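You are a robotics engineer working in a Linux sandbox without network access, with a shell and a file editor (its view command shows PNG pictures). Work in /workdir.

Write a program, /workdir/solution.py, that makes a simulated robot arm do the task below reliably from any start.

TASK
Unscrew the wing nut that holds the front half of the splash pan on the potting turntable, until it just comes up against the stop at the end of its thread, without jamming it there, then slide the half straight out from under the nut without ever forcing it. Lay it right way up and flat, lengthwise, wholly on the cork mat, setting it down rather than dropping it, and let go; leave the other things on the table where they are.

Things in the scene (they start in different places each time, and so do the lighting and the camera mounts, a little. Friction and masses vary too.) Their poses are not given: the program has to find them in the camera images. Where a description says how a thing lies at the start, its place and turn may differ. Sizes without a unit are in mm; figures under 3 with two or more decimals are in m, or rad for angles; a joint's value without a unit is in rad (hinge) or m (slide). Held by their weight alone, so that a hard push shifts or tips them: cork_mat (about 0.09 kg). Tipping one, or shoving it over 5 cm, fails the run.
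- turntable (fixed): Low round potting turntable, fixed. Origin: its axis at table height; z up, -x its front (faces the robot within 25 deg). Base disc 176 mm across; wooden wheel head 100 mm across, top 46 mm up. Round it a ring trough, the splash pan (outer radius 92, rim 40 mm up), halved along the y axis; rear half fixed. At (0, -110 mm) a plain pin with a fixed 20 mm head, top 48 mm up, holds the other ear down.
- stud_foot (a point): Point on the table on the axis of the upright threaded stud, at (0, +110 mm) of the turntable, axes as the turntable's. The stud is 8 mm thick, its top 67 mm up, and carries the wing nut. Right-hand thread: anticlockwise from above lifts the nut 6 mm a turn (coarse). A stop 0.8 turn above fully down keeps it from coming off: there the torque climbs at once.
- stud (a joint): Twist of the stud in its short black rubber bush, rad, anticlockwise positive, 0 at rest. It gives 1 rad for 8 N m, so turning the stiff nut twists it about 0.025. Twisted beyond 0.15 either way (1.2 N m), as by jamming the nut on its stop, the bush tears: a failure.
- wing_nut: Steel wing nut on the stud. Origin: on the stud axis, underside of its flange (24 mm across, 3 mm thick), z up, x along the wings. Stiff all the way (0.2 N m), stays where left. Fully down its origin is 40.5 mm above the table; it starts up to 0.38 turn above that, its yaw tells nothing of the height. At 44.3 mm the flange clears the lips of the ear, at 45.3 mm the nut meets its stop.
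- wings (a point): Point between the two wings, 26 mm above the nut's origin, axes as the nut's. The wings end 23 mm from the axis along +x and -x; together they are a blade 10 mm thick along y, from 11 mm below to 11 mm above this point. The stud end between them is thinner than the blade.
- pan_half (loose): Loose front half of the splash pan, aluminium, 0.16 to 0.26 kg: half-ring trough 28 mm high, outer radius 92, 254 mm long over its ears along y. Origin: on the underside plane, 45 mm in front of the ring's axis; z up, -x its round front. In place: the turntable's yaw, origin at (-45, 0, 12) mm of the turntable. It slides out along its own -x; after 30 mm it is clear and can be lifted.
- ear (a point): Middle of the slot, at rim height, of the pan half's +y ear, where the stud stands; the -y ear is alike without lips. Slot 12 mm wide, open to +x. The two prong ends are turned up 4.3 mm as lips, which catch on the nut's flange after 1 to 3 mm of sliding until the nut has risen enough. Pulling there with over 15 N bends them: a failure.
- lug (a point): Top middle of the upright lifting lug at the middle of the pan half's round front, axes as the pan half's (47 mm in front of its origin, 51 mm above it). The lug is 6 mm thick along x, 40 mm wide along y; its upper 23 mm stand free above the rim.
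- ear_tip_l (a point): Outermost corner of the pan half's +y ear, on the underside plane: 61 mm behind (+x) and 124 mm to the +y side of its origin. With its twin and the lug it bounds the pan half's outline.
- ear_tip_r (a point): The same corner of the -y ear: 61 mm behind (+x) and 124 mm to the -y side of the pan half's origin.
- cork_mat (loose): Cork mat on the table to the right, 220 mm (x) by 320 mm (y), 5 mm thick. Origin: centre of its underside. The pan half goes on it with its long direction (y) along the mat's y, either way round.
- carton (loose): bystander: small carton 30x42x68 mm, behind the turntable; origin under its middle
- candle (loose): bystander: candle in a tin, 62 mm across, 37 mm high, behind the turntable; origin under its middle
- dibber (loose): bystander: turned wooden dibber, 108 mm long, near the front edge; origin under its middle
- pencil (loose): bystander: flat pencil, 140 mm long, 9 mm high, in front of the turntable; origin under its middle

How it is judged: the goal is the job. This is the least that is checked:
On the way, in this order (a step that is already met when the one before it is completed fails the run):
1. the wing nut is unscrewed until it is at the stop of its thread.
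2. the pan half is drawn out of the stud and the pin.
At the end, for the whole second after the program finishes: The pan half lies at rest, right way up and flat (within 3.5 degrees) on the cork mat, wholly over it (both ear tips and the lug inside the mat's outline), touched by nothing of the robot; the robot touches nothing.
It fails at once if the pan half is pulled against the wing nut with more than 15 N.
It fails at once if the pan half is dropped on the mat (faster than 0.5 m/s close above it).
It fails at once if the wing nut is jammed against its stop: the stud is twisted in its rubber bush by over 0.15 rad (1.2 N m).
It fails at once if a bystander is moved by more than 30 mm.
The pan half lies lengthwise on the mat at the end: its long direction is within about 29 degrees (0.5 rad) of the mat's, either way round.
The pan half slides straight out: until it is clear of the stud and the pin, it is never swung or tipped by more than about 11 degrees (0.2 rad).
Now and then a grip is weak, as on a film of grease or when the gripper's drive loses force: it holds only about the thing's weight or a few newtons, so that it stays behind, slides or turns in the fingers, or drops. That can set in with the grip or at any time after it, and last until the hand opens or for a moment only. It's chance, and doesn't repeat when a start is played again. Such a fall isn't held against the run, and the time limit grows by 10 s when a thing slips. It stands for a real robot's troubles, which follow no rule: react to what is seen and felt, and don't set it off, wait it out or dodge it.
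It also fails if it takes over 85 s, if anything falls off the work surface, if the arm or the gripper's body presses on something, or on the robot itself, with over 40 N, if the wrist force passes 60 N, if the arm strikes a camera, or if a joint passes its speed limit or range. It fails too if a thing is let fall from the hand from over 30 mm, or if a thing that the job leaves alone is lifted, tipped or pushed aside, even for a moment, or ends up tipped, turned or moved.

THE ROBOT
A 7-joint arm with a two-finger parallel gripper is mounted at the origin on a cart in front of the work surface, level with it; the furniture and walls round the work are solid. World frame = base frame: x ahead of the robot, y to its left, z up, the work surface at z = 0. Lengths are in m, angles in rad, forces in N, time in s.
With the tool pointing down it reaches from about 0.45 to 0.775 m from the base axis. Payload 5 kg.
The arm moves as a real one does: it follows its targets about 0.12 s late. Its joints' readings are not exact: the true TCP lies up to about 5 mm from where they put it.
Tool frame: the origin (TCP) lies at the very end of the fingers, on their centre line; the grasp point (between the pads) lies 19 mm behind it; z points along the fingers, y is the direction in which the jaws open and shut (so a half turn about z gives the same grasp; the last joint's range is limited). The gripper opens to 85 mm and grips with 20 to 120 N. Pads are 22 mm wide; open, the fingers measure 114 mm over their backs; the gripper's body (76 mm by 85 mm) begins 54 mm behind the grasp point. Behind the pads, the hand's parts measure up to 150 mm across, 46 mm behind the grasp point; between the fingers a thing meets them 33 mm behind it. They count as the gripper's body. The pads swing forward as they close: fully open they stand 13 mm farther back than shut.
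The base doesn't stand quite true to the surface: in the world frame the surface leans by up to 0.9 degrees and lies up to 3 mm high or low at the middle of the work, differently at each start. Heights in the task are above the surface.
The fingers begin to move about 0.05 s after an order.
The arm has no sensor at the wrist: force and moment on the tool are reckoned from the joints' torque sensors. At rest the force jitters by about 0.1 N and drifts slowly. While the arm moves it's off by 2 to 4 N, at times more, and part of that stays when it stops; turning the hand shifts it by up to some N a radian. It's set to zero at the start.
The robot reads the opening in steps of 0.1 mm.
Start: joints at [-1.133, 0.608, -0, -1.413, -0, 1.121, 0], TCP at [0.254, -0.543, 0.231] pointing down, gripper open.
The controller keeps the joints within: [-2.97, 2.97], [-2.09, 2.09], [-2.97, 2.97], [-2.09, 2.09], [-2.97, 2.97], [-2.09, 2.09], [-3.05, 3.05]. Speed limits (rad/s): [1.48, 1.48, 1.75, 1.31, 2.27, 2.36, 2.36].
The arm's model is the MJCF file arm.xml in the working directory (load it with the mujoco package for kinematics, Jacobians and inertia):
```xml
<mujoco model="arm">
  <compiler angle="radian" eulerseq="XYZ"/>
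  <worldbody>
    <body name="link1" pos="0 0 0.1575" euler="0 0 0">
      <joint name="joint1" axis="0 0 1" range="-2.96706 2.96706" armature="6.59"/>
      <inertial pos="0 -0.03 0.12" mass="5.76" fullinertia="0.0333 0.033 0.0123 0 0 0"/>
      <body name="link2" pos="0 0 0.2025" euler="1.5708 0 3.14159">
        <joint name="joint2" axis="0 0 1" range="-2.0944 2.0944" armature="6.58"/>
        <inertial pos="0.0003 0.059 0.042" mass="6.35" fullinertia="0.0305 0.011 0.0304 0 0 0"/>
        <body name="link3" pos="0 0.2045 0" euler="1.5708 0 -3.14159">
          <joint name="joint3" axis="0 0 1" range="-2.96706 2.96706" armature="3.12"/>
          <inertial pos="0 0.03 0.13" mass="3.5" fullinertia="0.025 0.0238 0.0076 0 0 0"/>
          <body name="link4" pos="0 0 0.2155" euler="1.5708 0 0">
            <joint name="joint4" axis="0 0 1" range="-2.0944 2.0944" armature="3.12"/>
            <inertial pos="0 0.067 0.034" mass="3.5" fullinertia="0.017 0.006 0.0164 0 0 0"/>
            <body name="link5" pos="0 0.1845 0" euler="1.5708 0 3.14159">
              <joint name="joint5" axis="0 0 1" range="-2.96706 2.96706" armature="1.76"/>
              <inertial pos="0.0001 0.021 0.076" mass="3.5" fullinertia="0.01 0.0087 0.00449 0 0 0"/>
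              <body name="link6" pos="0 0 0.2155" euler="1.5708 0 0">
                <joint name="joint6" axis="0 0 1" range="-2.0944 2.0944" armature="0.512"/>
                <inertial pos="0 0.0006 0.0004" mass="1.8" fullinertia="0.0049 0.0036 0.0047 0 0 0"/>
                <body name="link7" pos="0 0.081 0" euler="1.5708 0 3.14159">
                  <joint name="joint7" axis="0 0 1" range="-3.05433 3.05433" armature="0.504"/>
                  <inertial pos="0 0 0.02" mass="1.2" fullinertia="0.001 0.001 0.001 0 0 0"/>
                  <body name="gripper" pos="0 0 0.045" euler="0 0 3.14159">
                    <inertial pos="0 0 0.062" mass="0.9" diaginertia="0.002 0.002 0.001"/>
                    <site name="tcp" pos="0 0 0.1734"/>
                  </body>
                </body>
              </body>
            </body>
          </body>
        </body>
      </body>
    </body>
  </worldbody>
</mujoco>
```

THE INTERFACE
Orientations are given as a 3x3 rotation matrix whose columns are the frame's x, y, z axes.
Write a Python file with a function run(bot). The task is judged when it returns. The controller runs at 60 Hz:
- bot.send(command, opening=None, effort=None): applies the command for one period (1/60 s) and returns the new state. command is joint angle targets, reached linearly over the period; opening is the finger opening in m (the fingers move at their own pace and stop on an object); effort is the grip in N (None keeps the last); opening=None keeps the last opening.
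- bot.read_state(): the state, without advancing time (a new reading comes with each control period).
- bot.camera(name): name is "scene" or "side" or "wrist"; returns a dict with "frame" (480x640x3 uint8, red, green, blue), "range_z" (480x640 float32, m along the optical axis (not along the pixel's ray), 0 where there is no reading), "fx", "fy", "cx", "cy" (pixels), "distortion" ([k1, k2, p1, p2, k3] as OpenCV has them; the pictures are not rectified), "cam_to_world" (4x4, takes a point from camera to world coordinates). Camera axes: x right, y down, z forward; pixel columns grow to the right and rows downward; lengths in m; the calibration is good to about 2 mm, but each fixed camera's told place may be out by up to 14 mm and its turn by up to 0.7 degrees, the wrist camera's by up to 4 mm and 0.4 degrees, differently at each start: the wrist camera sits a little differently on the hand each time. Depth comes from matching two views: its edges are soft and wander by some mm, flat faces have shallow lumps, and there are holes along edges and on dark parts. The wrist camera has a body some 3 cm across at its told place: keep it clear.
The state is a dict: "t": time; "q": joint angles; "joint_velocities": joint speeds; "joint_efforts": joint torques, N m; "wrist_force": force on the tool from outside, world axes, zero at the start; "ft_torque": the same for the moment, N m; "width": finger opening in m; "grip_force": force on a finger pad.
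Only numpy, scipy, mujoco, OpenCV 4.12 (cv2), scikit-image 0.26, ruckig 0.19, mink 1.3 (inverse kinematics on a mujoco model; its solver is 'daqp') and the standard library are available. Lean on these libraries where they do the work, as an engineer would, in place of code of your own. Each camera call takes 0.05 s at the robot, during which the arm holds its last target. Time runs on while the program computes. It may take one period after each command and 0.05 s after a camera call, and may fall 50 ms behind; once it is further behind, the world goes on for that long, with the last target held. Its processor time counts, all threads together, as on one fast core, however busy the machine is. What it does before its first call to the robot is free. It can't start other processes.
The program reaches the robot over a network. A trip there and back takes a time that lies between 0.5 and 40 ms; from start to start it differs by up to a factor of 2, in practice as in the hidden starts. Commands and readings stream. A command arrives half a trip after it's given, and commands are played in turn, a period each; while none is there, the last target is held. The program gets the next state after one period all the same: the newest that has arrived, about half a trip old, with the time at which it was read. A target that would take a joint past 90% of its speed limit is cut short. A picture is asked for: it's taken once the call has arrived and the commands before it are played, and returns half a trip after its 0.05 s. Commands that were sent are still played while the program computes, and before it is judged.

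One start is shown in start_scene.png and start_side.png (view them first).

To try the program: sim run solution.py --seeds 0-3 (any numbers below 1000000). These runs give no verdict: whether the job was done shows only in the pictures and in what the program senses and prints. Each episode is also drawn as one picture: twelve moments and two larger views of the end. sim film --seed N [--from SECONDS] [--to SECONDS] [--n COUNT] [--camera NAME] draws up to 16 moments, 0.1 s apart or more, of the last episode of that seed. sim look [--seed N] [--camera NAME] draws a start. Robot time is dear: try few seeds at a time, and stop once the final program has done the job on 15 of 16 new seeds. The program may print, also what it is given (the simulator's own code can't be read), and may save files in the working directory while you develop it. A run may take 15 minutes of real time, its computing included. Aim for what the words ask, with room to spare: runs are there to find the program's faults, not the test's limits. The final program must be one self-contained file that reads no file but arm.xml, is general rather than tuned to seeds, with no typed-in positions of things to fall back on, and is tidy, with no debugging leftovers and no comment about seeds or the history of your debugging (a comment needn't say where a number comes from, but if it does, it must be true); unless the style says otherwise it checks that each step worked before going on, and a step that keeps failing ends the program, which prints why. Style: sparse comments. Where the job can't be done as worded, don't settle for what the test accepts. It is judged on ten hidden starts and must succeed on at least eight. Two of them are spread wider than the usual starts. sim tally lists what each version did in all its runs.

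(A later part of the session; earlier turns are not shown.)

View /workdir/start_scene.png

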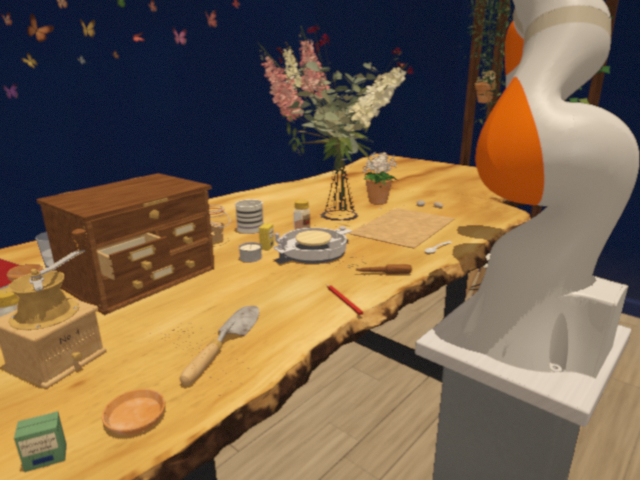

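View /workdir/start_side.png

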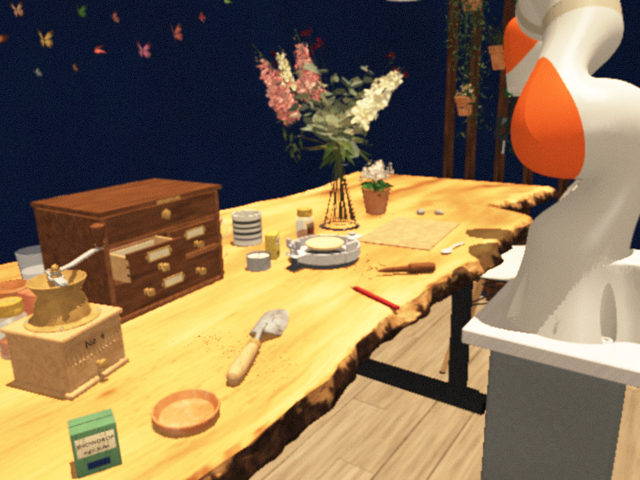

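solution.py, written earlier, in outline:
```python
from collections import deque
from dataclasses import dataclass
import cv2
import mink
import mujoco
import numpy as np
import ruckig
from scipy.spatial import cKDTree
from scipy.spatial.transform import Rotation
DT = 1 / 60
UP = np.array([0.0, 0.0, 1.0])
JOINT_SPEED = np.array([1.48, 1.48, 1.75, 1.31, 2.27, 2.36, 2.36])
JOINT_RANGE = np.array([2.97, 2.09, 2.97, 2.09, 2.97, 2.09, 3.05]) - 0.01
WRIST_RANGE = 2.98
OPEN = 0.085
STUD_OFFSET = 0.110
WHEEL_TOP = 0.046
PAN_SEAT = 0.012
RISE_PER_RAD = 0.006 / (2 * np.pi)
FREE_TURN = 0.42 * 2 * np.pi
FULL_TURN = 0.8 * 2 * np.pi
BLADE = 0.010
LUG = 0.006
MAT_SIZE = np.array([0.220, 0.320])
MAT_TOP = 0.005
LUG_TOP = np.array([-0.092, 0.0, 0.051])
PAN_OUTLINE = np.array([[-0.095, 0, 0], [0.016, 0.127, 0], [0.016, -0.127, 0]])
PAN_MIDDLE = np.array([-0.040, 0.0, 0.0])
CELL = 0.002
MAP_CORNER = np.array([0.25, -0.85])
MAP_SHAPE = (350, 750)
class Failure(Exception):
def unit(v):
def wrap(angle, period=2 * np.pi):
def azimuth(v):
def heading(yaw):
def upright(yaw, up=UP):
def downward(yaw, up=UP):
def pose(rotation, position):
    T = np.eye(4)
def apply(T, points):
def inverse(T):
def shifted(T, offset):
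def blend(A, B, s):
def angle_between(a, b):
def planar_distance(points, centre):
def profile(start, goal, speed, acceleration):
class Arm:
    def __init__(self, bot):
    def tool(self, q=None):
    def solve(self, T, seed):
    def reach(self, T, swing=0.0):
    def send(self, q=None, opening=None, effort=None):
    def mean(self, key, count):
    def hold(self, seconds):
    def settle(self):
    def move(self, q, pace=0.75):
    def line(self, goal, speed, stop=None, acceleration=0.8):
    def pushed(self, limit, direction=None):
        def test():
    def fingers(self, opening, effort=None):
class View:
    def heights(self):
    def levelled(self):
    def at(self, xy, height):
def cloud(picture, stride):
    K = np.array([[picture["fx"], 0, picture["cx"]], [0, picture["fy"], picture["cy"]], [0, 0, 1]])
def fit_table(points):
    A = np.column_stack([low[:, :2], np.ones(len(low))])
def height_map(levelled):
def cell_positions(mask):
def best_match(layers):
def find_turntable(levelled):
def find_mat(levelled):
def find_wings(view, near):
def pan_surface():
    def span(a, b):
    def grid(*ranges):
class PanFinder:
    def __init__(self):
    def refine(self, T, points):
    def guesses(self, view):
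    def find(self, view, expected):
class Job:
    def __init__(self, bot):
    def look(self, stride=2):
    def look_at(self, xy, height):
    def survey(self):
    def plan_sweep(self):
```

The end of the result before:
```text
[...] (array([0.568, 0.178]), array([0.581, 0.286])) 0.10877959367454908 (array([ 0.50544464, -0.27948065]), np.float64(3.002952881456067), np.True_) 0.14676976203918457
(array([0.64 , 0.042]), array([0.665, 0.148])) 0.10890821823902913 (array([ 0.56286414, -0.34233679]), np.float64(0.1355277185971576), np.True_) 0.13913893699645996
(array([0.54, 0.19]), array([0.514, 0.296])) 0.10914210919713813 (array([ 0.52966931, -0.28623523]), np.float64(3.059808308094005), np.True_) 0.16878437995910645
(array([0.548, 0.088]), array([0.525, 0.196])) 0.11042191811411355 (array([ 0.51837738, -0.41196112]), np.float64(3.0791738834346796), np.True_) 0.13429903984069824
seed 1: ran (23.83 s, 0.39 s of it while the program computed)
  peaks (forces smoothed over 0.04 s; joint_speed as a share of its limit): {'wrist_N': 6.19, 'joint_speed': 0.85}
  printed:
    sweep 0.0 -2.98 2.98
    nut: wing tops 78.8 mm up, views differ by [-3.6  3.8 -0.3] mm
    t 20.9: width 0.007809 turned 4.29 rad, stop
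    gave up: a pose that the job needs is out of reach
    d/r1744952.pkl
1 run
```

```bash
cd /workdir; cat > plot.py <<'E'
import pickle,sys,numpy as np,cv2
from solution import *
log,pics=pickle.load(open(sys.argv[1],'rb'));t0,t1=float(sys.argv[2]),float(sys.argv[3])
m=mujoco.MjModel.from_xml_path('arm.xml');d=mujoco.MjData(m)
L=[l for l in log if t0<=l[0]['t']<=t1];g=lambda k:np.array([l[0][k] for l in L]);t=g('t')
def fk(q): d.qpos[:]=q;mujoco.mj_kinematics(m,d);return d.site_xpos[0].copy()
P=np.array([fk(q) for q in g('q')]);C=np.array([fk(l[1]) for l in L])
panels=[('F',g('wrist_force')),('Mxy',g('ft_torque')[:,:2]),('Mz, tau7',np.c_[g('ft_torque')[:,2],g('joint_efforts')[:,6]]),('q7',np.c_[g('q')[:,6],[l[1][6] for l in L]]),('width mm',1e3*g('width')[:,None]),('grip',g('grip_force')[:,None]),('dp mm',1e3*(P-P[0]))]
W,H=1500,170;im=np.full((H*len(panels),W,3),255,np.uint8)
for k,(n,Y) in enumerate(panels):
    lo,hi=Y.min(),Y.max()+1e-6;X=60+(t-t0)/(t1-t0)*(W-70)
    for v in np.linspace(lo,hi,5):
        y=int(k*H+H-10-(v-lo)/(hi-lo)*(H-20));cv2.line(im,(60,y),(W,y),(220,)*3);cv2.putText(im,'%.2f'%v,(0,y+4),0,.42,(0,0,0))
    for s in range(int(t0)+1,int(t1)+1):
        x=int(60+(s-t0)/(t1-t0)*(W-70));cv2.line(im,(x,k*H),(x,k*H+H),(220,)*3);cv2.putText(im,str(s),(x,k*H+H-1),0,.35,(0,0,0))
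    for j in range(Y.shape[1]): cv2.polylines(im,[np.c_[X,k*H+H-10-(Y[:,j]-lo)/(hi-lo)*(H-20)].astype(np.int32)],False,[(0,0,255),(0,150,0),(255,0,0)][j])
    cv2.putText(im,n,(70,k*H+22),0,.6,(0,0,0),2)
cv2.imwrite(sys.argv[4] if len(sys.argv)>4 else 'd/a.png',im)
E
python plot.py d/r1744952.pkl 6 23; ls pics
```

View /workdir/d/a.png

```text
film_12_2.png
film_12_3.png
film_12_4.png
film_12_5.png
film_12_6.png
film_12_7.png
film_12_8.png
film_12_9.png
film_13_1.png
film_4_0.png
film_4_1.png
look_1.png
```

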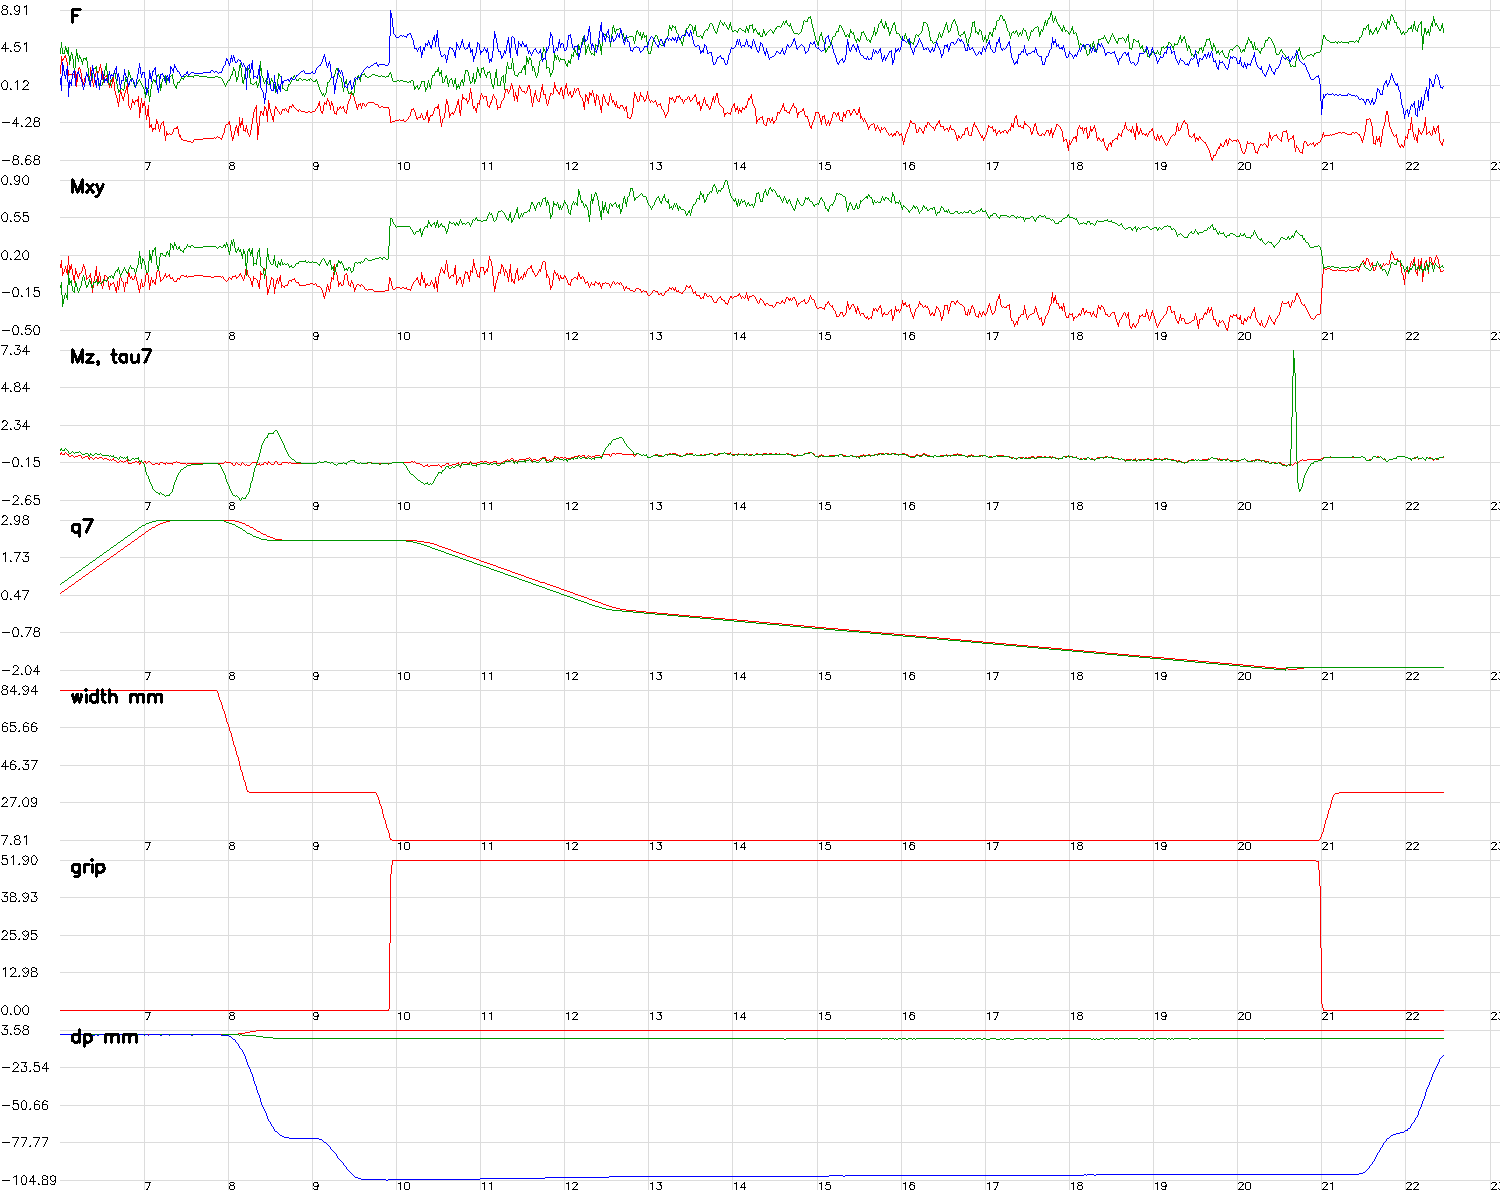

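```bash
cd /workdir; sed -i "s/('Mz, tau7',np.c_\[g('ft_torque')\[:,2\],g('joint_efforts')\[:,6\]\])/('Mz',g('ft_torque')[:,2:])/" plot.py; python plot.py d/r1744952.pkl 9.5 22;python plot.py d/r1744952.pkl 19 21.5 d/b.png
```

View /workdir/d/a.png

View /workdir/d/b.png

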